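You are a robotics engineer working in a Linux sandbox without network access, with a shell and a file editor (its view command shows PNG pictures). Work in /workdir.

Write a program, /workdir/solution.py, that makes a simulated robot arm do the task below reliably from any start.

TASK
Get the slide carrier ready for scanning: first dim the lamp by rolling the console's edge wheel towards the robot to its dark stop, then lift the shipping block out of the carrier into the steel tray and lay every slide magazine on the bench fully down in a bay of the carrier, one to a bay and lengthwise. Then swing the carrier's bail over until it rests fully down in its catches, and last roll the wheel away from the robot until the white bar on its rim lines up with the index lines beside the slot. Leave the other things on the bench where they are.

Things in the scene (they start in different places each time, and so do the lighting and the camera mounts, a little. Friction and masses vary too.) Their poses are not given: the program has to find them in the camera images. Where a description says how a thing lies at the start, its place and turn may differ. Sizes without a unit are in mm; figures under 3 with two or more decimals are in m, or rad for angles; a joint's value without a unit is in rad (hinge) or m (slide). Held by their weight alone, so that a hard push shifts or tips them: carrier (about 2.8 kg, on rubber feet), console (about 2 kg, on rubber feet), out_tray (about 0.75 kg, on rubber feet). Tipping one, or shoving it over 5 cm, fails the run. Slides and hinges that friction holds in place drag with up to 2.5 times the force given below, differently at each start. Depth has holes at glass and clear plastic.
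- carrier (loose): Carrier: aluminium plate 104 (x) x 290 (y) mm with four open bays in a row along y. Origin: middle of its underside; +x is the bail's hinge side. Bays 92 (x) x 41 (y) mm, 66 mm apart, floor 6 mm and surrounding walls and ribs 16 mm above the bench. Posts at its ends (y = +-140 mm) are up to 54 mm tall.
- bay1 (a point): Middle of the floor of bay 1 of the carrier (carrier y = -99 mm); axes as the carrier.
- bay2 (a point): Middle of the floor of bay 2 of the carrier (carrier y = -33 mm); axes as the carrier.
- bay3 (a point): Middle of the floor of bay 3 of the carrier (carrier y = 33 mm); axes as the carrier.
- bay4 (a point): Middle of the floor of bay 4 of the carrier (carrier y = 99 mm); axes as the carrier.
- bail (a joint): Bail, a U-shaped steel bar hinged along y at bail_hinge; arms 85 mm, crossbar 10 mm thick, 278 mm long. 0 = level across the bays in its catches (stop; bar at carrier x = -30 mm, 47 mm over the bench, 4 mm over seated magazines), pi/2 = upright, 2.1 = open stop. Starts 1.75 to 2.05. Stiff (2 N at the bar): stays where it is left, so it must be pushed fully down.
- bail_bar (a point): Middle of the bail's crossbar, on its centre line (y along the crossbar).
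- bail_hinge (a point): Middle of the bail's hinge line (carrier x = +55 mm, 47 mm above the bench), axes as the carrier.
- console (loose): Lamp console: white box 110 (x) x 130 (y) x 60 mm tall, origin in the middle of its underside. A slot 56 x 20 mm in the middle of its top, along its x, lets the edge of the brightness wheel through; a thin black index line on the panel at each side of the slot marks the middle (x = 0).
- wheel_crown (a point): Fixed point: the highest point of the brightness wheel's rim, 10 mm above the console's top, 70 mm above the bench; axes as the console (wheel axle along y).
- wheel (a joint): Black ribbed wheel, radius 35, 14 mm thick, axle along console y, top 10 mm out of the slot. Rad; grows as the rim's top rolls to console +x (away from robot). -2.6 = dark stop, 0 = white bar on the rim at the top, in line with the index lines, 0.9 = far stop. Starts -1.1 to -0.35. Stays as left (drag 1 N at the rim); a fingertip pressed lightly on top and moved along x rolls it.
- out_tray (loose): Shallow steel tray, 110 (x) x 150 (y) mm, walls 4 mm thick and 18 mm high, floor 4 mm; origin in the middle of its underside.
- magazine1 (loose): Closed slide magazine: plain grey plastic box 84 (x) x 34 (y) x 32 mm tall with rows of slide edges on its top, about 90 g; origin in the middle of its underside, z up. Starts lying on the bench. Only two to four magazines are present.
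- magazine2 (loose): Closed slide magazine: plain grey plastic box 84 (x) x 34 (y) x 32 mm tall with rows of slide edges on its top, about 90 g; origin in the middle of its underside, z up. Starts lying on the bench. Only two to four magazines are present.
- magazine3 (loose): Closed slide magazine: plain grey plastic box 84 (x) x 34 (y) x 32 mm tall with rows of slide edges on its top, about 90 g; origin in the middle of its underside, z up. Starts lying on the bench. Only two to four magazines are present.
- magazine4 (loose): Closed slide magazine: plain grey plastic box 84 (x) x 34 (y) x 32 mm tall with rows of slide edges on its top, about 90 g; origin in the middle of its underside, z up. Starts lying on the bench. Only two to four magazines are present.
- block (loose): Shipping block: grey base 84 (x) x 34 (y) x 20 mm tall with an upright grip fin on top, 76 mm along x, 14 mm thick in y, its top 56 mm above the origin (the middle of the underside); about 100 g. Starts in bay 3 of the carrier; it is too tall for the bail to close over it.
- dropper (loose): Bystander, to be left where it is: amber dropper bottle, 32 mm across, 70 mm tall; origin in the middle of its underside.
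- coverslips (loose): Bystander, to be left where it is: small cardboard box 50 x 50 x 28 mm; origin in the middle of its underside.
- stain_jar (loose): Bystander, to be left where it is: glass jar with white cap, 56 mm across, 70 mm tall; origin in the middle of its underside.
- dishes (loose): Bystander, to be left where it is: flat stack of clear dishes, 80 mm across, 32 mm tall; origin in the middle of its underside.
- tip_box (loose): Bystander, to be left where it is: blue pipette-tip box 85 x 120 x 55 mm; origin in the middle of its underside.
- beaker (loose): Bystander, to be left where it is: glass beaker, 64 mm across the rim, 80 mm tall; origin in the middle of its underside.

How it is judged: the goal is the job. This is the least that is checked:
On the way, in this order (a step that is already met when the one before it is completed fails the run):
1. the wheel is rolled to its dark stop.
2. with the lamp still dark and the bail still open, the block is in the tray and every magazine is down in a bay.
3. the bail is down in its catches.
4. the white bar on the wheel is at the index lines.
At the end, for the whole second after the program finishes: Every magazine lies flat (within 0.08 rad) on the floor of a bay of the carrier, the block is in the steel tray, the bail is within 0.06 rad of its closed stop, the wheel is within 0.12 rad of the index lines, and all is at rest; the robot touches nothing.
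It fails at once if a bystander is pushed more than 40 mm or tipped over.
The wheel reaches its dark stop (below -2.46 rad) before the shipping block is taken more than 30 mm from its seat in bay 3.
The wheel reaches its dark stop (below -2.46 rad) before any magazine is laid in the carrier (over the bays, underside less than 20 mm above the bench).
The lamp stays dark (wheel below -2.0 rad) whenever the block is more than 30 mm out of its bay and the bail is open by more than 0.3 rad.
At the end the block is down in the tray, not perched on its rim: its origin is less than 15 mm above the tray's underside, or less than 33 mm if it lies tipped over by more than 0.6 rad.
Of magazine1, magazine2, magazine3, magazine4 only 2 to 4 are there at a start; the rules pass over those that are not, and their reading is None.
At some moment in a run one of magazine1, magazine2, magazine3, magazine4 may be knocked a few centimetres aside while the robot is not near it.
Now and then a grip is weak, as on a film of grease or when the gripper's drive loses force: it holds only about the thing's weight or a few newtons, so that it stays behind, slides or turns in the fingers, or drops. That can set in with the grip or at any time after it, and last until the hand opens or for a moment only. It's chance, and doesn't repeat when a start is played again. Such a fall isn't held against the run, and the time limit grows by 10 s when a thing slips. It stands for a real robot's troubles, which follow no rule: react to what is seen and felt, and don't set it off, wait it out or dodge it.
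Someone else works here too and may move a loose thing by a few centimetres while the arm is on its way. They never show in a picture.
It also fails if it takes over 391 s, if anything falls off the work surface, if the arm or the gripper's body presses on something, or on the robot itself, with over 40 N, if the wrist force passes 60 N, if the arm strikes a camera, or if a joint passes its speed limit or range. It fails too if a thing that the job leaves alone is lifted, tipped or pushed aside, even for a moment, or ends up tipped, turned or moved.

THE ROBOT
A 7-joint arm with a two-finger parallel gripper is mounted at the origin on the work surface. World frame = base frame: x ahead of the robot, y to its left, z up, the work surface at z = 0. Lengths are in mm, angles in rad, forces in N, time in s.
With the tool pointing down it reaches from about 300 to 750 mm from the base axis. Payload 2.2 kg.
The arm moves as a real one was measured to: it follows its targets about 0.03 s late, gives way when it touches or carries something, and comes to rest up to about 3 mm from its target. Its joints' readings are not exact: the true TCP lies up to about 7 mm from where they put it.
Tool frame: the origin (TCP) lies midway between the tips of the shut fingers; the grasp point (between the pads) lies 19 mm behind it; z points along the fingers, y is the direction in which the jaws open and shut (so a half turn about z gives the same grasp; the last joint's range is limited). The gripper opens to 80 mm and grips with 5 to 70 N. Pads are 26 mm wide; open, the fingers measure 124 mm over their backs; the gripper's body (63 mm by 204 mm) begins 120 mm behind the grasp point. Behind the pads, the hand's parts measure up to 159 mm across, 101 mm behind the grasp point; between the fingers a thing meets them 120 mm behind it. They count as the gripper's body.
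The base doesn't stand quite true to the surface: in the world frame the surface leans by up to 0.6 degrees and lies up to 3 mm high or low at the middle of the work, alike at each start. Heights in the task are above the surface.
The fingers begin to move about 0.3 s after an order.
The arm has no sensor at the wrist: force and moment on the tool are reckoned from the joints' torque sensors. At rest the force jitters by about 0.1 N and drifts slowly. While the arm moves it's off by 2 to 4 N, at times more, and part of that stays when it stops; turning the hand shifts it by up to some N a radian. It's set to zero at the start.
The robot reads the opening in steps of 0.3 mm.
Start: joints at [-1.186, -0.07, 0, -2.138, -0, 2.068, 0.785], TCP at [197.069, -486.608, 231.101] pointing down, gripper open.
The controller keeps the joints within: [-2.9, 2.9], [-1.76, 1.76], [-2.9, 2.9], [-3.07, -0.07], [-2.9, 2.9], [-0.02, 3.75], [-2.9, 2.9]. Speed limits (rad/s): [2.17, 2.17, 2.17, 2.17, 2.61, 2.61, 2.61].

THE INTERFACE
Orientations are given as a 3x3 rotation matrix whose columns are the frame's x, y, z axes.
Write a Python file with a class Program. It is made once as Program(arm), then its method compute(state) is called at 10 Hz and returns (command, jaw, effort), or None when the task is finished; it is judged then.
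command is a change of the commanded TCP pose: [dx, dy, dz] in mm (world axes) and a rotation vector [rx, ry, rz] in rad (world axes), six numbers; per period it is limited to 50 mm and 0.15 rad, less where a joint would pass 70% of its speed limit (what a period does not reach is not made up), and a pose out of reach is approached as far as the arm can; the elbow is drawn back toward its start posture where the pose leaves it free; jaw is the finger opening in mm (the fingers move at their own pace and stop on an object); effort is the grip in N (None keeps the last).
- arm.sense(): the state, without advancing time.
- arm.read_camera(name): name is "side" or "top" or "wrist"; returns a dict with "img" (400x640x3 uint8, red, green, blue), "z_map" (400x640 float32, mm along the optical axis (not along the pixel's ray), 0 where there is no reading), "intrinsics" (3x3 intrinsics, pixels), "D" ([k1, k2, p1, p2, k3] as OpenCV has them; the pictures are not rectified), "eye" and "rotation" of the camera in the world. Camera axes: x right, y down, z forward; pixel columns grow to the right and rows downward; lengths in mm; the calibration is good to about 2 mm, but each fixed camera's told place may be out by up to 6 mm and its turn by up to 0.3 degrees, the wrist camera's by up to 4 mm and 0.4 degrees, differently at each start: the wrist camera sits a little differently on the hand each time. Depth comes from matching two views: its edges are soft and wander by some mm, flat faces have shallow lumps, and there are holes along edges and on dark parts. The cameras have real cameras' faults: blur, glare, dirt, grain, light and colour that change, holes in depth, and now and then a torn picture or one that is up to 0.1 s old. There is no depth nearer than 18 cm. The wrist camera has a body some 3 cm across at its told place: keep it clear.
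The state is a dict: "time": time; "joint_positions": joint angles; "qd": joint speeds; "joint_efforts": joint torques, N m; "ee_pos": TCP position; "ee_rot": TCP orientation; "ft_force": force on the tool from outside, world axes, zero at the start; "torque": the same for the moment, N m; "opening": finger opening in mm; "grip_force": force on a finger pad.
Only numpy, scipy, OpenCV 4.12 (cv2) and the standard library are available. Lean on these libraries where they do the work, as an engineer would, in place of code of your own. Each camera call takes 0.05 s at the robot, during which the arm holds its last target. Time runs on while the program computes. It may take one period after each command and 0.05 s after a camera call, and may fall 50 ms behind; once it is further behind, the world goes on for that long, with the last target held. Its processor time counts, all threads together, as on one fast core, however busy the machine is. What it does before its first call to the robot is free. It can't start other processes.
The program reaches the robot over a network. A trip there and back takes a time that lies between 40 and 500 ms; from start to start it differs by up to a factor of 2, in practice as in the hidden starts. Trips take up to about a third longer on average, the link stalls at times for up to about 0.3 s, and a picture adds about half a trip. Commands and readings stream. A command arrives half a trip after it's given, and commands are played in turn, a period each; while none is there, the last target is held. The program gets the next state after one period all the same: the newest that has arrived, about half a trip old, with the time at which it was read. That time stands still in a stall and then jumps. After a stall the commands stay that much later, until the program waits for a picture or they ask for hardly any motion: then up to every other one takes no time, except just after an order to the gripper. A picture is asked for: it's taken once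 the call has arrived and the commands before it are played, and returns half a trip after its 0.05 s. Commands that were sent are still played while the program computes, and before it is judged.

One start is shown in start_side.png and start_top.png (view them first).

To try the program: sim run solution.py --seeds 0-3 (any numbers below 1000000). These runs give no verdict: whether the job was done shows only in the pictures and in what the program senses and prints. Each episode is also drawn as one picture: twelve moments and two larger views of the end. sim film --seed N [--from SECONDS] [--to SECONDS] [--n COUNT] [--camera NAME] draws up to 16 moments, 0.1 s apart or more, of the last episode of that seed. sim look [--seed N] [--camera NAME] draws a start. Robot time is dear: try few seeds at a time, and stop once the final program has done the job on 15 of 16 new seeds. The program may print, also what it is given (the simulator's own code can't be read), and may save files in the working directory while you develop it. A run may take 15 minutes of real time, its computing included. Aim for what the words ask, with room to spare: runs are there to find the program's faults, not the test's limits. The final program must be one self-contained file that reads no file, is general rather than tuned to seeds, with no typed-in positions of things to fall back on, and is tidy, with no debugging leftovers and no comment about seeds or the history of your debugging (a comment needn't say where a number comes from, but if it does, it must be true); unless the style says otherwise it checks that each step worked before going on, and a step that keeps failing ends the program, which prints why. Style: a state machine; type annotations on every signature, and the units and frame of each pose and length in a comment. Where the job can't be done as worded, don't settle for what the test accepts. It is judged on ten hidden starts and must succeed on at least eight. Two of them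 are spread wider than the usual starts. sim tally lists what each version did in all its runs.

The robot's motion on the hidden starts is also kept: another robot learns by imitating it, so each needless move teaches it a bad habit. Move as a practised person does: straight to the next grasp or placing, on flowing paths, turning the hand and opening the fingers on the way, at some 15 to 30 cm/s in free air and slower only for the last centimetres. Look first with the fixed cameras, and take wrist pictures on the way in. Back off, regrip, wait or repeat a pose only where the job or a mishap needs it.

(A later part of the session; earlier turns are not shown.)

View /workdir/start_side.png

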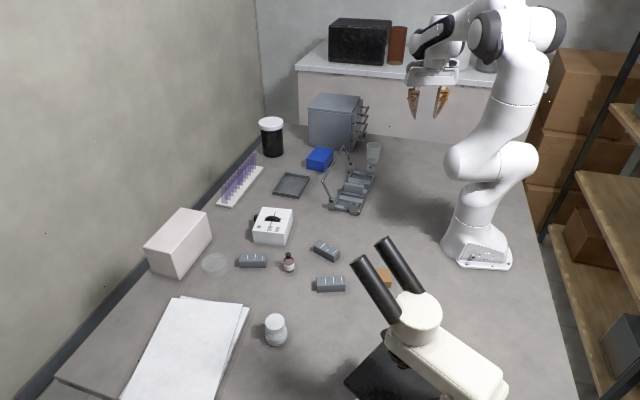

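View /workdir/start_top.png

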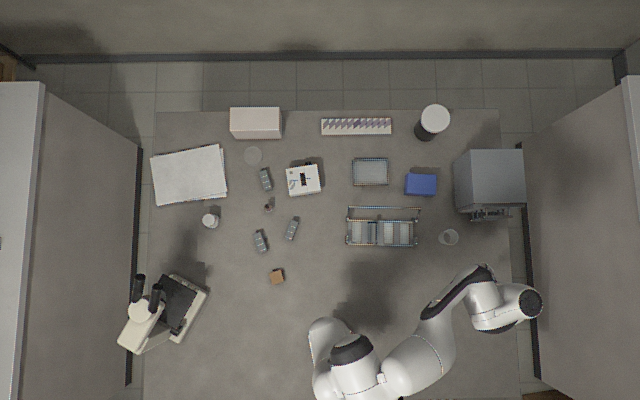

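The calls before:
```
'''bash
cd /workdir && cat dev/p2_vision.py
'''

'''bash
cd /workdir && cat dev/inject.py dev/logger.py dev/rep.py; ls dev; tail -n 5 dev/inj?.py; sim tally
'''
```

```text
# ---------------------------------------------------------------------------------------------
# Perception
# ---------------------------------------------------------------------------------------------

class View:
    """A rectified picture with each pixel's world point and its height above the bench."""

    def __init__(self, shot: dict[str, Any], eye_shift: Array, roughness: float) -> None:
        """eye_shift (mm, world) corrects the camera's place; roughness (mm) is its depth noise."""
        self.K = np.asarray(shot["intrinsics"], float)
        self.rot = np.asarray(shot["rotation"], float)
        self.eye = np.asarray(shot["eye"], float) + eye_shift
        rows, cols = shot["z_map"].shape
        maps = cv2.initUndistortRectifyMap(self.K, np.asarray(shot["D"], float), None, self.K,
                                           (cols, rows), cv2.CV_32FC1)
        self.img = cv2.remap(shot["img"], *maps, cv2.INTER_LINEAR, borderMode=cv2.BORDER_REPLICATE)
        depth = cv2.remap(shot["z_map"], *maps, cv2.INTER_NEAREST)
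        depth[depth <= 0] = np.nan
        axes = (self.rot @ np.linalg.inv(self.K)).astype(np.float32)
        u = np.arange(cols, dtype=np.float32)[None, :, None]
        v = np.arange(rows, dtype=np.float32)[:, None, None]
        self.rays = u * axes[:, 0] + (v * axes[:, 1] + axes[:, 2])
        self.points = self.rays * depth[..., None] + self.eye.astype(np.float32)
        self.plane = self._fit_bench(roughness)
        a, b, c = self.plane.astype(np.float32)
        self.height = self.points[..., 2] - a * self.points[..., 0] - b * self.points[..., 1] - c
        # The same heights with pinholes and thin gaps closed; wide holes stay NaN.
        known = np.isfinite(self.height)
        cover = cv2.GaussianBlur(known.astype(np.float32), (0, 0), 1.5)
        mean = cv2.GaussianBlur(np.where(known, self.height, 0), (0, 0), 1.5) / (cover + 1e-6)
        self.filled = np.where(known, self.height, np.where(cover > 0.25, mean, np.nan))

    def _fit_bench(self, roughness: float) -> Array:
        """(a, b, c) of the bench plane z = a x + b y + c (mm, world)."""
        points = self.points[::5, ::5].reshape(-1, 3).astype(float)
        points = points[(np.abs(points[:, 2]) < 25) & (points[:, 0] > 100)
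                        & (np.hypot(points[:, 0], points[:, 1]) < REACH[1] + 80)]
        if len(points) < 50:
            return np.zeros(3)
        basis = np.c_[points[:, :2], np.ones(len(points))]
        plane = np.array([0.0, 0.0, np.percentile(points[:, 2], 25)])
        for band in (2.0, 1.5, 1.2, 1.0, 1.0):
            near = np.abs(points[:, 2] - basis @ plane) < band * roughness
            plane = np.linalg.lstsq(basis[near], points[near, 2], rcond=None)[0]
        return plane

    def bench_z(self, xy: Array) -> Array:
        """World z (mm) of the bench under world points xy."""
        return xy @ self.plane[:2] + self.plane[2]

    def pixels(self, points: Array) -> Array:
        """Pixel (column, row) of world points (mm)."""
        seen = (points - self.eye) @ self.rot @ self.K.T
        return seen[..., :2] / seen[..., 2:]

    def sample(self, image: Array, points: Array) -> Array:
        """Values of a one-channel image at world points (mm); NaN outside the picture."""
        at = self.pixels(points)
        return ndimage.map_coordinates(image, [at[..., 1], at[..., 0]], order=1, cval=np.nan)

    def lift(self, xy: Array, level: float | Array) -> Array:
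        """World points at the given heights (mm) over world xy."""
        return np.concatenate([xy, (self.bench_z(xy) + level)[..., None]], axis=-1)

    def crossing(self, rays: Array, level: float) -> Array:
        """World xy (mm) where rays pass the given height."""
        drop = self.eye[2] - self.bench_z(self.eye[:2]) - level
        sink = rays[..., :2] @ self.plane[:2] - rays[..., 2]
        return self.eye[:2] + rays[..., :2] * (drop / sink)[..., None]

    def plan(self, image: Array, level: float, frame: Pose, half: int, cell: float) -> Array:
        """The image seen from above at a height, on 2 * half + 1 square cells (mm) about frame."""
        grid = np.eye(3)
        grid[:2, :2] = turn(frame.yaw) * cell
        grid[:2, 2] = frame.at(-half * cell, -half * cell)
        raise_ = np.array([[1, 0, 0], [0, 1, 0], self.plane + (0, 0, level)])
        warp = self.K @ self.rot.T @ (raise_ - np.outer(self.eye, (0, 0, 1))) @ grid
        return cv2.warpPerspective(image, warp, (2 * half + 1, 2 * half + 1),
                                   flags=cv2.INTER_LINEAR | cv2.WARP_INVERSE_MAP)

    def at_level(self, level: float, band: float, hidden: float = np.inf) -> Array:
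        """Per pixel +1 at a height, falling to -1 a band away; 0 in holes and above hidden (mm)."""
        vote = np.clip(2 - 3 * np.abs(self.filled - level) / band, -1, 1)
        return np.where(self.filled < hidden, vote, 0).astype(np.float32)

    def redness(self) -> Array:
        """Per pixel, from -1 to 1: how much more red than blue it is, taking the bench as grey."""
        rgb = cv2.GaussianBlur(self.img, (0, 0), 1.2).astype(np.float32) + 8
        bench = np.abs(self.height[::4, ::4]) < 6
        if bench.any():
            rgb /= np.median(rgb[::4, ::4][bench], axis=0)
        return (rgb[..., 0] - rgb[..., 2]) / (rgb[..., 0] + rgb[..., 2])

    def thin_lines(self) -> Array:
        """Per pixel 0 to 1: how strongly it lies on a thin line or an edge in the colour picture."""
        rgb = np.log(self.img.astype(np.float32) + 20)
        detail = np.abs(cv2.GaussianBlur(rgb, (0, 0), 0.6) - cv2.GaussianBlur(rgb, (0, 0), 2.0))
        detail = detail[..., 0] + detail[..., 1] + detail[..., 2]
        return np.tanh(detail / (3 * np.median(detail[::4, ::4]) + 0.05)).astype(np.float32)


class Patch(NamedTuple):
    """A rectangle (mm, thing's frame) whose mean vote counts towards a score with a weight."""
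    x: float
    y: float
    length: float
    width: float
    weight: float


class Layer(NamedTuple):
    """Per-pixel votes of one view, read at one height (mm) over a set of patches."""
    view: View
    level: float
    votes: Array
    patches: Sequence[Patch]


def outlined(box: Box, margin: float, weight: float = 1.0) -> list[Patch]:
    """Patches worth weight when the votes are +1 on a box and -1 in a margin (mm) around it."""
    inner = box.length * box.width
    outer = (box.length + 2 * margin) * (box.width + 2 * margin)
    return [Patch(box.x, box.y, box.length, box.width, weight / 2 * outer / (outer - inner)),
            Patch(box.x, box.y, box.length + 2 * margin, box.width + 2 * margin,
                  -weight / 2 * outer / (outer - inner))]


def scan(layers: Sequence[Layer], centre: Array, radius: float, yaws: Array,
         cell: float) -> list[tuple[float, Pose]]:
    """Score all poses within radius (mm) of a world point; the distinct peaks, best first."""
    span = int(radius / cell)
    pad = 2 + int(max(max(abs(p.x) + p.length / 2, abs(p.y) + p.width / 2)
                      for layer in layers for p in layer.patches) / cell)
    size = 2 * span + 1
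    peaks = []
    for yaw in yaws:
        frame = Pose(*centre, yaw)
        score = np.zeros((size, size), np.float32)
        for layer in layers:
            plan = layer.view.plan(layer.votes, layer.level, frame, span + pad, cell)
            sums = cv2.integral(plan, sdepth=cv2.CV_32F)
            for p in layer.patches:
                x0, x1, y0, y1 = (int(round(edge / cell + 0.5)) + pad for edge in (
                    p.x - p.length / 2, p.x + p.length / 2, p.y - p.width / 2, p.y + p.width / 2))
                strip = sums[y1:y1 + size] - sums[y0:y0 + size]
                score += (strip[:, x1:x1 + size] - strip[:, x0:x0 + size]) * np.float32(
                    p.weight / max((x1 - x0) * (y1 - y0), 1))
        rows, cols = np.nonzero((score >= cv2.dilate(score, np.ones((9, 9)))) & (score > 0.1))
        for i in np.argsort(-score[rows, cols])[:14]:
            pose = frame.moved((cols[i] - span) * cell, (rows[i] - span) * cell)
            if (REACH[0] < np.linalg.norm(pose.xy) < REACH[1]
                    and np.linalg.norm(pose.xy - centre) <= radius):
                peaks.append((float(score[rows[i], cols[i]]), pose))
    distinct: list[tuple[float, Pose]] = []
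    for value, pose in sorted(peaks, reverse=True):
        if all(apart(pose, other) > 32 for _, other in distinct):
            distinct.append((value, pose))
    return distinct


def refine(view: View, boxes: Sequence[Box], pose: Pose, ceiling: float) -> tuple[Pose, float]:
    """Fit a shape to the wrist depth by drawing it and comparing.

    boxes[0] spans the outline; what is seen above ceiling (mm) is something else and is ignored.
    Returns the pose and the share of the pixels on and around the shape that agree with it.
    """
    base, top = boxes[0], max(box.top for box in boxes)
    corners = np.array([pose.at(i * (base.length / 2 + 14), j * (base.width / 2 + 14))
                        for i in (-1, 1) for j in (-1, 1)])
    extent = view.pixels(np.vstack([view.lift(corners, 0.0), view.lift(corners, top)]))
    u0, v0 = np.maximum(extent.min(axis=0), 0).astype(int)
    u1, v1 = np.maximum(extent.max(axis=0), 0).astype(int)
    window = np.s_[v0:v1:2, u0:u1:2]
    seen = view.filled[window]
    if min(seen.shape) < 8:
        return pose, 0.0
    foot = view.crossing(view.rays[window], 0.0)
    rise = (view.crossing(view.rays[window], 1.0) - foot).astype(np.float32)
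    usable = ~cv2.dilate((~(seen < ceiling)).astype(np.uint8), np.ones((3, 3))).astype(bool)
    usable &= np.minimum(*(base.distance(pose.local(foot + h * rise)) for h in (0, top))) < 9
    if usable.sum() < 150:
        return pose, 0.0
    foot = foot.astype(np.float32)

    def draw(guess: Array) -> Array:
        axes = turn(guess[2]).astype(np.float32)
        start, step = (foot - guess[:2].astype(np.float32)) @ axes, rise @ axes
        per_mm = 1 / np.where(np.abs(step) < 1e-4, np.float32(1e-4), step)
        (sx, sy), (px, py) = np.moveaxis(start, -1, 0).copy(), np.moveaxis(per_mm, -1, 0).copy()
        drawn = np.zeros(seen.shape, np.float32)
        for box in boxes:
            # Heights between which each ray is over the box; depth makes things a little fat.
            mid_x, half_x = (box.x - sx) * px, (box.length / 2 + 0.7) * np.abs(px)
            mid_y, half_y = (box.y - sy) * py, (box.width / 2 + 0.7) * np.abs(py)
            enter = np.minimum(np.minimum(mid_x + half_x, mid_y + half_y), box.top)
            np.maximum(drawn, enter * (enter >= np.maximum(mid_x - half_x, mid_y - half_y)), drawn)
        return cv2.GaussianBlur(drawn, (0, 0), 1.0)[usable]

    measured = cv2.GaussianBlur(np.where(seen < ceiling, seen, 0), (0, 0), 0.5)[usable]
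    guess = np.array(pose)
    probes = np.diag([1.5, 1.5, 3.0 / max(base.length, base.width)])
    slopes = np.stack([(draw(guess + d) - draw(guess - d)) / 2 for d in probes], axis=1)
    for _ in range(8):
        error = measured - draw(guess)
        weighted = slopes / (1 + (error[:, None] / (0.5 * top)) ** 2)
        step = np.linalg.solve(weighted.T @ slopes + np.eye(3), weighted.T @ error)
        guess += np.clip(step, -1.5, 1.5) @ probes
        if np.abs(step).max() < 0.05:
            break
    return Pose(*guess), float(np.mean(np.abs(measured - draw(guess)) < 2 + 0.12 * top))


# The fixed cameras: rough poses anywhere in reach.

WORK_CENTRE, WORK_RADIUS = np.array([np.mean(REACH), 0.0]), 640.0    # mm, world: covers REACH
AWAY = np.arange(-1.0, 1.01, 0.1)               # yaws of a frame whose x points away from the robot
ANY_YAW = np.arange(-np.pi / 2, np.pi / 2, np.pi / 24)


def spot_console(top: View) -> Optional[Pose]:
    """The console: a box of its size that is not blue."""
    votes = np.where(top.redness() < -0.2, np.float32(-1), top.at_level(CONSOLE.top, 28))
    peaks = scan([Layer(top, CONSOLE.top, votes, outlined(CONSOLE, 16))],
                 WORK_CENTRE, WORK_RADIUS, AWAY[2:-2], 5.0)
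    return peaks[0][1] if peaks and peaks[0][0] > 0.45 else None


def spot_carrier(top: View) -> Optional[Pose]:
    """The carrier: a low plate with a post at each end and the open bail's bar high behind it."""
    high = np.where(top.height < 45, 0, 1).astype(np.float32)
    bar_x = HINGE_X + 27
    layers = [
        Layer(top, 12.0, np.clip(np.nan_to_num(top.filled) / 6 - 1, -1.5, 1.5),
              outlined(CARRIER_PLATE, 24, 0.6)),
        Layer(top, HINGE_HEIGHT + BAIL_ARM - 5, high,
              [Patch(bar_x, 0, 20, 280, 0.6), Patch(bar_x - 28, 0, 16, 220, -0.3),
               Patch(bar_x + 28, 0, 16, 280, -0.3)]),
        Layer(top, 50.0, top.at_level(50, 30),
              [Patch(-30, y, 30, 12, 0.05) for y in (-140, 140)]
              + outlined(BLOCK_FIN._replace(y=BAY_Y[BLOCK_BAY]), 12, 0.3))]
    peaks = scan(layers, WORK_CENTRE, WORK_RADIUS, AWAY, 5.0)
    return peaks[0][1] if peaks and peaks[0][0] > 0.4 else None


def spot_trays(views: Sequence[View], carrier: Pose) -> list[Pose]:
    """Likely trays, best first: a thin rectangular rim around a slightly raised floor."""
    rim = ([Patch(x, 0, 10, 150, 0.25) for x in (-53, 53)]
           + [Patch(0, y, 110, 10, 0.25) for y in (-73, 73)] + [Patch(0, 0, 70, 110, -0.4)])
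    layers = []
    for view in views:
        smooth = cv2.medianBlur(np.nan_to_num(view.filled, nan=99), 3)
        tall = cv2.dilate(smooth, np.ones((7, 7))) > 23
        lines = np.where(tall, np.float32(0.3), view.thin_lines())
        rise = np.where(tall, np.float32(0), np.clip(smooth / 6, -2, 2))
        layers += [Layer(view, 12.0, lines / len(views), rim),
                   Layer(view, 6.0, rise / len(views), outlined(TRAY_PLATE, 25, 0.9))]
    found = []
    for _, pose in scan(layers, WORK_CENTRE, WORK_RADIUS, ANY_YAW, 5.0)[:20]:
        floor = np.concatenate([view.sample(view.filled, view.lift(spread(pose, 70, 110), TRAY_FLOOR))
                                for view in views])
        if (CARRIER_PLATE.distance(carrier.local(pose.xy)) > 45
                and np.sum(floor < 10) > 0.55 * np.sum(floor < 25)):
            found.append(pose)
    return found[:3]


def spot_magazines(views: Sequence[View], carrier: Pose, console: Pose) -> list[Pose]:
    """Magazines off the carrier, nearest it first: grey boxes of their size with glass on top.

    views are the top one and perhaps the side one, which takes a closer match as it sees more of
    other things' walls.  One is enough, as long as the other does not see bare bench there.
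    """
    found: list[Pose] = []
    for view, least, margin in zip(views, (0.38, 0.54), (12, 28)):
        votes = np.nan_to_num(np.clip(np.minimum(view.filled - 16, 52 - view.filled) / 7, -1, 1))
        redness, holes = view.redness(), np.isnan(view.height).astype(np.float32)
        for value, pose in scan([Layer(view, MAGAZINE.top - 6, votes, outlined(MAGAZINE, 14))],
                                WORK_CENTRE, WORK_RADIUS, ANY_YAW, 4.0):
            if value < least:
                break
            on_carrier = carrier.local(pose.xy)
            if (min(CARRIER_SURROUND.distance(on_carrier), BAIL_SWEEP.distance(on_carrier) - 10,
                    CONSOLE.distance(console.local(pose.xy))) < margin
                    or any(MAGAZINE.distance(other.local(pose.xy)) < 14 for other in found)):
                continue
            lid = view.lift(spread(pose, 60, 16), MAGAZINE.top)
            if (np.mean(np.abs(view.sample(view.filled, lid) - MAGAZINE.top + 2) < 13) > 0.75
                    and abs(np.median(view.sample(redness, lid))) < 0.11
                    and (np.mean(view.sample(holes, lid)) > 0.1 or value > 0.58)
                    and all(np.mean(other.sample(other.filled, lid) < 12) < 0.7 for other in views)):
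                found.append(pose)
    return sorted(found, key=lambda pose: apart(pose, carrier))


# The wrist camera: exact poses near a rough one.

def find_box(view: View, boxes: Sequence[Box], centre: Array, radius: float,
             yaws: Array) -> list[Pose]:
    """Poses within radius (mm) of centre at which a solid shape fits; its last box is the top."""
    crown = boxes[-1]
    votes = view.at_level(crown.top, 12, hidden=crown.top + 25)
    poses = []
    for value, pose in scan([Layer(view, crown.top, votes, outlined(crown, 8))],
                            centre, radius, yaws, 2.5)[:4]:
        if value > 0.5:
            pose, agreement = refine(view, boxes, pose, crown.top + 5)
            if agreement > 0.5:
                poses.append(pose)
    return poses


def find_carrier(view: View, rough: Pose) -> Optional[Pose]:
    """The carrier, by its ribs and walls, whatever is in the bays."""
    frame = CARRIER_PLATE._replace(top=BAY_RIM)
    patches = ([Patch(*box[:4], 0.07) for box in CARRIER[1:]]
               + [Patch(0, y, 88, 37, -0.06) for y in BAY_Y]
               + [Patch(x, 0, 10, frame.width, -0.08) for x in (-59, 59)]
               + [Patch(10, y, 50, 50, -0.1) for y in (-164, 164)])
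    votes = view.at_level(BAY_RIM, 8, hidden=66)
    for _, pose in scan([Layer(view, BAY_RIM, votes, patches)], rough.xy, 80.0,
                        rough.yaw + np.arange(-0.32, 0.33, 0.04), 2.5)[:2]:
        pose, agreement = refine(view, CARRIER, pose, BAY_RIM + 4)
        if agreement > 0.8:
            return pose
    return None


def find_tray(view: View, rough: Pose) -> Optional[Pose]:
    """The tray, by its rim and its raised floor."""
    votes = np.where(view.filled < 24, np.clip(view.filled / 4 - 0.5, -1, 3), 0).astype(np.float32)
    patches = ([Patch(x, 0, 5, 150, 0.08) for x in (-53, 53)]
               + [Patch(0, y, 110, 5, 0.08) for y in (-73, 73)]
               + [Patch(x, 0, 8, 150, -0.08) for x in (-64, 64)]
               + [Patch(0, y, 110, 8, -0.08) for y in (-84, 84)])
    for value, pose in scan([Layer(view, 15.0, votes, patches)], rough.xy, 80.0,
                            rough.yaw + np.arange(-0.42, 0.43, 0.06), 2.5)[:2]:
        pose, agreement = refine(view, TRAY, pose, TRAY_RIM + 4)
        if value > 0.3 and agreement > 0.75:
            return pose
    return None


def mount_error(view: View, tcp: Array, tool: Array, opening: float) -> Optional[Array]:
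    """How far (mm, tool frame) the wrist camera sits from its told place, going by the fingers.

    The open fingers' outline is slid over the picture until it lies on the strongest edges.
    None if the two fingers disagree.
    """
    rgb = np.log(cv2.GaussianBlur(cv2.medianBlur(view.img, 3).astype(np.float32), (0, 0), 1.0) + 20)
    steps = np.arange(-7.0, 7.01, 0.25)
    shifts = np.stack(np.meshgrid(steps, steps, [0.0], indexing="ij"), axis=-1).reshape(-1, 1, 3)
    behind, across = np.linspace(5, 42, 12), np.linspace(-10, 10, 12)
    errors = []
    for side in (-1, 1):
        pad = np.full(12, side * opening / 2)
        edges = (np.c_[across, pad, 0 * pad],
                 np.c_[np.full(12, -PAD_HALF), pad, -behind],
                 np.c_[np.full(12, PAD_HALF), pad + side * FINGER_TAPER * behind, -behind])
        inside = view.pixels(tcp + tool @ (0, side * (opening / 2 + 3), -25))
        score = np.zeros(len(shifts))
        for edge in edges:
            at = view.pixels(tcp + (edge - shifts) @ tool.T).astype(np.float32)
            along = at[len(at) // 2, -1] - at[len(at) // 2, 0]
            normal = np.array([-along[1], along[0]]) / np.linalg.norm(along)
            normal *= 2 * np.sign(normal @ (inside - at[len(at) // 2, 6]))
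            within, without = (cv2.remap(rgb, at + n.astype(np.float32), None, cv2.INTER_LINEAR)
                               for n in (normal, -normal))
            step = (within - without).mean(axis=1)
            orange = np.maximum(step[:, 0] - step[:, 2], 0)
            score += np.sqrt(orange + 0.2 * np.abs(step[:, 1]))
        errors.append(shifts[np.argmax(score), 0])
    return np.mean(errors, axis=0) if np.abs(errors[0] - errors[1]).max() < 3.5 else None


def read_bays(view: View, carrier: Pose) -> tuple[set[int], set[int]]:
    """The bays seen to hold a magazine that is fully down, and the bays seen to be empty."""
    seated, empty = set(), set()
    lid = BAY_FLOOR + MAGAZINE.top
    for bay, y in enumerate(BAY_Y):
        xy = spread(carrier.moved(0, y), 66, 18)
        heights = view.sample(view.filled, view.lift(xy, lid))
        known = heights < 80
        if known.mean() < 0.5:
            continue
        if np.mean(np.abs(heights[known] - lid) < 3) > 0.8:
            seated.add(bay)
        elif np.mean(heights[known] < BAY_RIM + 3) > 0.9:
            empty.add(bay)
    return seated, empty


def bail_angle(view: View, carrier: Pose) -> Optional[float]:
    """The bail's angle (rad), from the top of its bar."""
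    high = (view.height > HINGE_HEIGHT) & (view.height < BAIL_SWEEP.top + 8)
    local, height = carrier.local(view.points[high][:, :2]), view.height[high]
    back, up = HINGE_X - local[:, 0], height - HINGE_HEIGHT
    bar = (np.abs(np.hypot(back, up) - BAIL_ARM - 3) < 6) & (np.abs(local[:, 1]) < 110)
    return float(np.median(np.arctan2(up[bar] - 4, back[bar]))) if bar.sum() > 300 else None


def white_bar_angle(view: View, console: Pose) -> Optional[float]:
    """The wheel's angle (rad) from its white bar; None if the bar is not in sight."""
    angles = np.arange(-0.74, 0.741, 0.01)
    grey = cv2.medianBlur(view.img, 3).min(axis=2).astype(np.float32)
    rim = np.stack([console.xy + np.c_[WHEEL_RADIUS * np.sin(angles), np.full(len(angles), y)]
                    @ turn(console.yaw).T for y in np.linspace(-4, 4, 7)])
    profile = np.median(view.sample(grey, view.lift(rim, WHEEL_AXLE + WHEEL_RADIUS * np.cos(angles))),
                        axis=0)
    panel = np.nanmedian(view.sample(grey, view.lift(spread(console.moved(0, -35), 70, 30), CONSOLE.top)))
    profile = ndimage.uniform_filter1d(np.nan_to_num(profile), 11)
    dark, peak = np.median(profile), int(np.argmax(profile))
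    if not profile[peak] - dark > 0.45 * (panel - dark):
        return None
    runs, _ = ndimage.label(profile > 0.4 * dark + 0.6 * profile[peak])
    return float(angles[runs == runs[peak]].mean())


def has_slide_edges(view: View, pose: Pose, top: float) -> bool:
    """Whether a magazine's face at the given height shows its glass slides as holes in depth."""
    holes = cv2.blur(np.isnan(view.height).astype(np.float32), (5, 5))
    return bool(np.nanmean(view.sample(holes, view.lift(spread(pose, 66, 16), top))) > 0.05)


def finger_mask(view: View, tcp: Array, tool: Array, opening: float) -> Array:
    """The pixels that the fingers cover, with a margin for their blurred edges."""
    mask = np.zeros(view.height.shape, np.uint8)
    for side in (-1, 1):
        corners = [(x, side * (opening / 2 + y), -behind) for x in (-PAD_HALF, PAD_HALF)
                   for behind in (0, 45, 100) for y in (0, FINGER_TAPER * behind)]
        outline = view.pixels(tcp + np.array(corners) @ tool.T).astype(np.int32)
        cv2.fillConvexPoly(mask, cv2.convexHull(outline), 1)
    return cv2.dilate(mask, np.ones((23, 23))) > 0


def surface_points(view: View, ignore: Array) -> Array:
    """(world x, world y, height) in mm of the tops of things, without the blur at their edges."""
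    slope = cv2.morphologyEx(np.nan_to_num(view.filled, nan=-99), cv2.MORPH_GRADIENT, np.ones((3, 3)))
    keep = (view.height > 9) & (view.height < CLUTTER + 5) & (slope < 5) & ~ignore
    return np.c_[view.points[keep][:, :2], view.height[keep]][::2]


def glass_points(view: View, ignore: Array) -> Array:
    """(world x, world y, height) in mm of what leaves wide holes in depth, at a guessed height."""
    holes = cv2.erode(np.isnan(view.height).astype(np.uint8), np.ones((7, 7))) > 0
    xy = view.crossing(view.rays[holes & ~ignore][::4], 45.0)
    return np.c_[xy, np.full(len(xy), 50.0)]


class Lump(NamedTuple):
    """The part of a thing that the fingers can reach: its pose, width (mm) and top height (mm)."""
    pose: Pose
    width: float
    top: float


def find_lumps(points: Array, known: Sequence[tuple[Pose, Box]], depth: float) -> list[Lump]:
    """Things as long as a magazine or the block, however they lie, besides the known shapes.

    The outline is that of each thing's uppermost depth (mm).
    """
    for frame, box in known:
        points = points[(box.distance(frame.local(points[:, :2])) > 4) | (points[:, 2] > box.top + 4)]
    if len(points) < 100:
        return []
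    cells = ((points[:, :2] - points[:, :2].min(axis=0)) / 2).astype(int)
    grid = np.zeros(cells.max(axis=0) + 1, np.uint8)
    grid[cells[:, 0], cells[:, 1]] = 1
    labels, count = ndimage.label(cv2.dilate(grid, np.ones((4, 4))))
    labels = labels[cells[:, 0], cells[:, 1]]
    lumps = []
    for label in range(1, count + 1):
        part = points[labels == label]
        if len(part) < 200:
            continue
        top = float(np.median(part[part[:, 2] > np.percentile(part[:, 2], 97) - 14, 2]))
        xy = part[part[:, 2] > top - depth + 4, :2]
        _, sides, degrees = cv2.minAreaRect(xy.astype(np.float32))
        frame = Pose(0, 0, np.radians(degrees) + (np.pi / 2 if sides[0] < sides[1] else 0))
        low, high = np.percentile(frame.local(xy), (0.5, 99.5), axis=0)
        length, width = high - low
        if 62 < length < 96 and 7 < width < 66:
            lumps.append(Lump(frame.moved(*(low + high) / 2), width + 2, top))
    return lumps


def held_magazine(view: View, tcp: Array, tool: Array) -> Optional[tuple[float, float]]:
    """How the magazine sits in the fingers, from the strip of its top that shows between them.

    Returns (ahead, hang) in mm, tool frame: x of the middle of its underside, z of its lowest edge.
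    """
    local = ((view.points - tcp) @ tool).astype(np.float32)
    relief = cv2.morphologyEx(np.nan_to_num(local[..., 2], nan=999), cv2.MORPH_GRADIENT, np.ones((3, 3)))
    lid = local[(relief < 3) & (np.abs(local) < (70, 11, 36)).all(axis=-1)]
    if len(lid) < 300:
        return None
    lid = lid[::len(lid) // 150]
    slope, level = stats.siegelslopes(lid[:, 2], lid[:, 0])
    if abs(slope) < 0.07:      # within the noise of so short a strip
        slope, level = 0.0, np.median(lid[:, 2])
    pitch = np.arctan(slope)
    along, down = np.array([np.cos(pitch), 0, np.sin(pitch)]), np.array([-np.sin(pitch), 0, np.cos(pitch)])
    # The magazine reaches as far as both its top and its underside hide what is beyond.
    steps = np.arange(-75.0, 75.0, 0.5)
    beyond = (local[..., 2] > 52).astype(np.float32)
    covered = np.ones(len(steps), bool)
    for depth in (0.0, MAGAZINE.top):
        lines = np.stack([(0, y, level) + depth * down + steps[:, None] * along for y in (-9, -4, 0, 4, 9)])
        covered &= np.nan_to_num(view.sample(beyond, tcp + lines @ tool.T), nan=1.0).mean(axis=0) < 0.5
    runs, _ = ndimage.label(covered)
    span = steps[runs == runs[len(steps) // 2]]
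    if not covered[len(steps) // 2] or abs(span[-1] - span[0] - MAGAZINE.length) > 12:
        return None
    middle = (0, 0, level) + (span[0] + span[-1]) / 2 * along + MAGAZINE.top * down
    return float(middle[0]), float(middle[2] + MAGAZINE.length / 2 * abs(along[2]))
```

```text

class Program(Program):
    PLAN=[]   # (phase, condition on carrier-local tcp & z)
    def __init__(self,arm):
        super().__init__(arm); self.plan=list(self.PLAN); self.dropping=0; self.tk=0
    def close_bail(self):
        yield from ()
        return State.DONE
    def compute(self,s):
        r=self.robot
        if self.dropping and r.holding is not None and s['opening']>r.holding+2.5: s=dict(s,opening=0.6)
        if r.holding is None: self.dropping=0
        out=super().compute(s)
        if out is None: return None
        if self.plan and not self.dropping and r.holding is not None and self.phase==self.plan[0][0]:
            x,y=self.carrier.local(r.pos[:2])
            if self.plan[0][1](x,y,r.pos[2],len(self.seated)):
                print('  INJECT drop',round(s['time'],1),round(x),round(y),round(r.pos[2])); self.plan.pop(0); self.dropping=r.holding+7
        if self.dropping: return out[0],self.dropping,out[2]
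        return out


# ---- dev logging wrapper (not part of the solution) ----
import os as _os, pickle as _pk, time as _tm
_P = Program
class _Arm:
    def __init__(s, arm, o): s.a=arm; s.o=o; s.n=0
    def sense(s): return s.a.sense()
    def read_camera(s, name):
        c=s.a.read_camera(name); r=getattr(s.o,'robot',None)
        _pk.dump(dict(c,name=name,state=s.a.sense(),me=r.mount_error.copy(),jaw=r.jaw,phase=s.o.phase,
            known={k:(tuple(v) if isinstance(v,tuple) else [tuple(x) for x in v]) for k,v in vars(s.o).items() if k in('carrier','console','blocks','trays','magazines')}),open(f'{s.o.dir}/{s.n:02d}_{name}.pkl','wb')); s.n+=1
        return c
def _spy(n):
    f=globals()[n]
    def g(*a):
        r=f(*a); print(' ',n,np.round(r,2).tolist() if n not in('read_bays','plan_grasp') and r is not None else r if n!='plan_grasp' else np.round([a[0].pose.local(r.pose.xy)[0],r.level,r.opening],1)); return r
    globals()[n]=g
for _n in ('held_magazine','white_bar_angle','bail_angle','read_bays','plan_grasp','mount_error'): _spy(_n)
class Program(_P):
    def __init__(self, arm):
        k=0
        while True:
            try: _os.makedirs(f'/workdir/data/run{k:03d}'); break
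            except FileExistsError: k+=1
        self.dir=f'/workdir/data/run{k:03d}'; print('LOG',k); self.phase=''
        self.f=open(self.dir+'/log.pkl','wb')
        for n in ('survey','dim_lamp','pick_block','stow_block','pick_magazine','seat_magazine','check_load','close_bail','set_wheel'):
            def w(f=getattr(self,n),n=n):
                self.phase=n
                return (yield from f())
            setattr(self,n,w)
        def st(length,*a,f=self.stroke):
            r=yield from f(length,*a); yy=self.console.local(self.robot.state['ee_pos'][:2])[1]; print(' stroke',round(length,1),None if r is None else np.round(r,1),'y',round(yy,1)); return r
        self.stroke=st
        super().__init__(_Arm(arm,self))
    def compute(self,s):
        t=_tm.process_time(); r=super().compute(s)
        _pk.dump(dict(s,cp=self.robot.pos.copy(),cyaw=self.robot.yaw,jaw=self.robot.jaw,phase=self.phase,cpu=_tm.process_time()-t),self.f); self.f.flush()
        return r
import sys,glob; sys.path.insert(0,'dev')
from util import *
def log(k):
    L=[];f=open(f'data/run{k:03d}/log.pkl','rb')
    while True:
        try: L.append(pickle.load(f))
        except Exception: return L
def pics(k): return [dict(pickle.load(open(p,'rb')),path=p) for p in sorted(glob.glob(f'data/run{k:03d}/[0-9]*.pkl'))]
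if __name__=='__main__':
    np.set_printoptions(precision=1,suppress=True,linewidth=200)
    k=int(sys.argv[2])
    if sys.argv[1]=='pics':
        ims=[]
        for c in pics(k):
            n=int(c['path'].split('/')[-1][:2])
            if (len(sys.argv)==3 and (c['name']!='wrist' or n<3)) or (len(sys.argv)>3 and str(n) not in sys.argv[3:]): continue
            im=np.hstack([c['img'][...,::-1],cm(cloud(c)[...,2])]); cv2.putText(im,f"{n} {c['phase']} {c['state']['time']:.1f}",(5,20),0,.7,(0,0,255),2)
            ims.append(im)
        w=3 if len(ims)>6 else 2 if len(ims)>1 else 1
        while len(ims)%w: ims.append(ims[0]*0)
        im=np.vstack([np.hstack(ims[i:i+w]) for i in range(0,len(ims),w)])
        if w==3: im=cv2.resize(im,None,fx=.55,fy=.55,interpolation=cv2.INTER_AREA)
        cv2.imwrite('pics/w.png',im)
    else:
        a,b=map(float,sys.argv[3:5])
        for l in log(k):
            if a<=l['time']<=b: print(f"{l['time']:.2f}",l['phase'][:9],l['cp'],f"{l['cyaw']:.2f}",l['ee_pos'],l['ft_force'],f"{l['jaw']:.0f} {l['opening']:.1f} {l['grip_force']:.1f}")
_v.py
base.py
build.sh
exp1.py
exp2.py
exp3.py
grab.py
injA.py
injB.py
inject.py
logged.py
logger.py
p1_head.py
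p2_vision.py
p3_motion.py
p4_prog.py
rep.py
s4.py
s5.py
s6.py
s7.py
s8.py
show.py
show2.py
show3.py
survey.py
t1.py
t2.py
t3.py
t4.py
t5.py
t6.py
util.py
vis0.py
==> dev/injA.py <==
            if self.plan[0][1](x,y,r.pos[2],len(self.seated)):
                print('  INJECT drop',round(s['time'],1),round(x),round(y),round(r.pos[2])); self.plan.pop(0); self.dropping=r.holding+7
        if self.dropping: return out[0],self.dropping,out[2]
        return out
Program.PLAN=[('stow_block',lambda x,y,z,n:x>110),('seat_magazine',lambda x,y,z,n:z>80),('seat_magazine',lambda x,y,z,n:n==1 and y<150 and z>100),('seat_magazine',lambda x,y,z,n:n==2 and y<60 and z>100)]

==> dev/injB.py <==
            if self.plan[0][1](x,y,r.pos[2],len(self.seated)):
                print('  INJECT drop',round(s['time'],1),round(x),round(y),round(r.pos[2])); self.plan.pop(0); self.dropping=r.holding+7
        if self.dropping: return out[0],self.dropping,out[2]
        return out
Program.PLAN=[('stow_block',lambda x,y,z,n:z>90),('seat_magazine',lambda x,y,z,n:x>-28 and y<120 and z<104),('seat_magazine',lambda x,y,z,n:n==1 and z>100 and y<330),('seat_magazine',lambda x,y,z,n:n==2 and y<200 and z>100)]
version 1, dev/grab.py: 12 runs, on seeds 0-11; peak wrist force 0 N, highest fall 0 mm, largest shift of a thing to be left alone 0 mm
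version 2, dev/survey.py: 1 runs, on seeds 0; peak wrist force 2 N, highest fall 0 mm, largest shift of a thing to be left alone 0 mm
version 3, dev/exp1.py: 1 runs, on seeds 4; peak wrist force 7 N, highest fall 0 mm, largest shift of a thing to be left alone 0 mm
version 4, dev/logged.py: 1 runs, on seeds 4; peak wrist force 11 N, highest fall 0 mm, largest shift of a thing to be left alone 0 mm
version 5, dev/exp2.py: 1 runs, on seeds 4; peak wrist force 9 N, highest fall 0 mm, largest shift of a thing to be left alone 0 mm
version 6, dev/logged.py: 3 runs, on seeds 0-2; peak wrist force 13 N, highest fall 0 mm, largest shift of a thing to be left alone 0 mm
version 7, dev/logged.py: 4 runs, on seeds 5-8; peak wrist force 15 N, highest fall 0 mm, largest shift of a thing to be left alone 1 mm
version 8, dev/exp3.py: 4 runs, on seeds 7-10; peak wrist force 14 N, highest fall 0 mm, largest shift of a thing to be left alone 2 mm
version 9, dev/logged.py: 4 runs, on seeds 9-12; peak wrist force 13 N, highest fall 4 mm, largest shift of a thing to be left alone 3 mm
version 10, dev/injA.py: 1 runs, on seeds 1; peak wrist force 25 N, highest fall 99 mm, largest shift of a thing to be left alone 0 mm
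version 11, dev/injB.py: 1 runs, on seeds 3; peak wrist force 14 N, highest fall 78 mm, largest shift of a thing to be left alone 53 mm
The program as it stands hasn't run.
```

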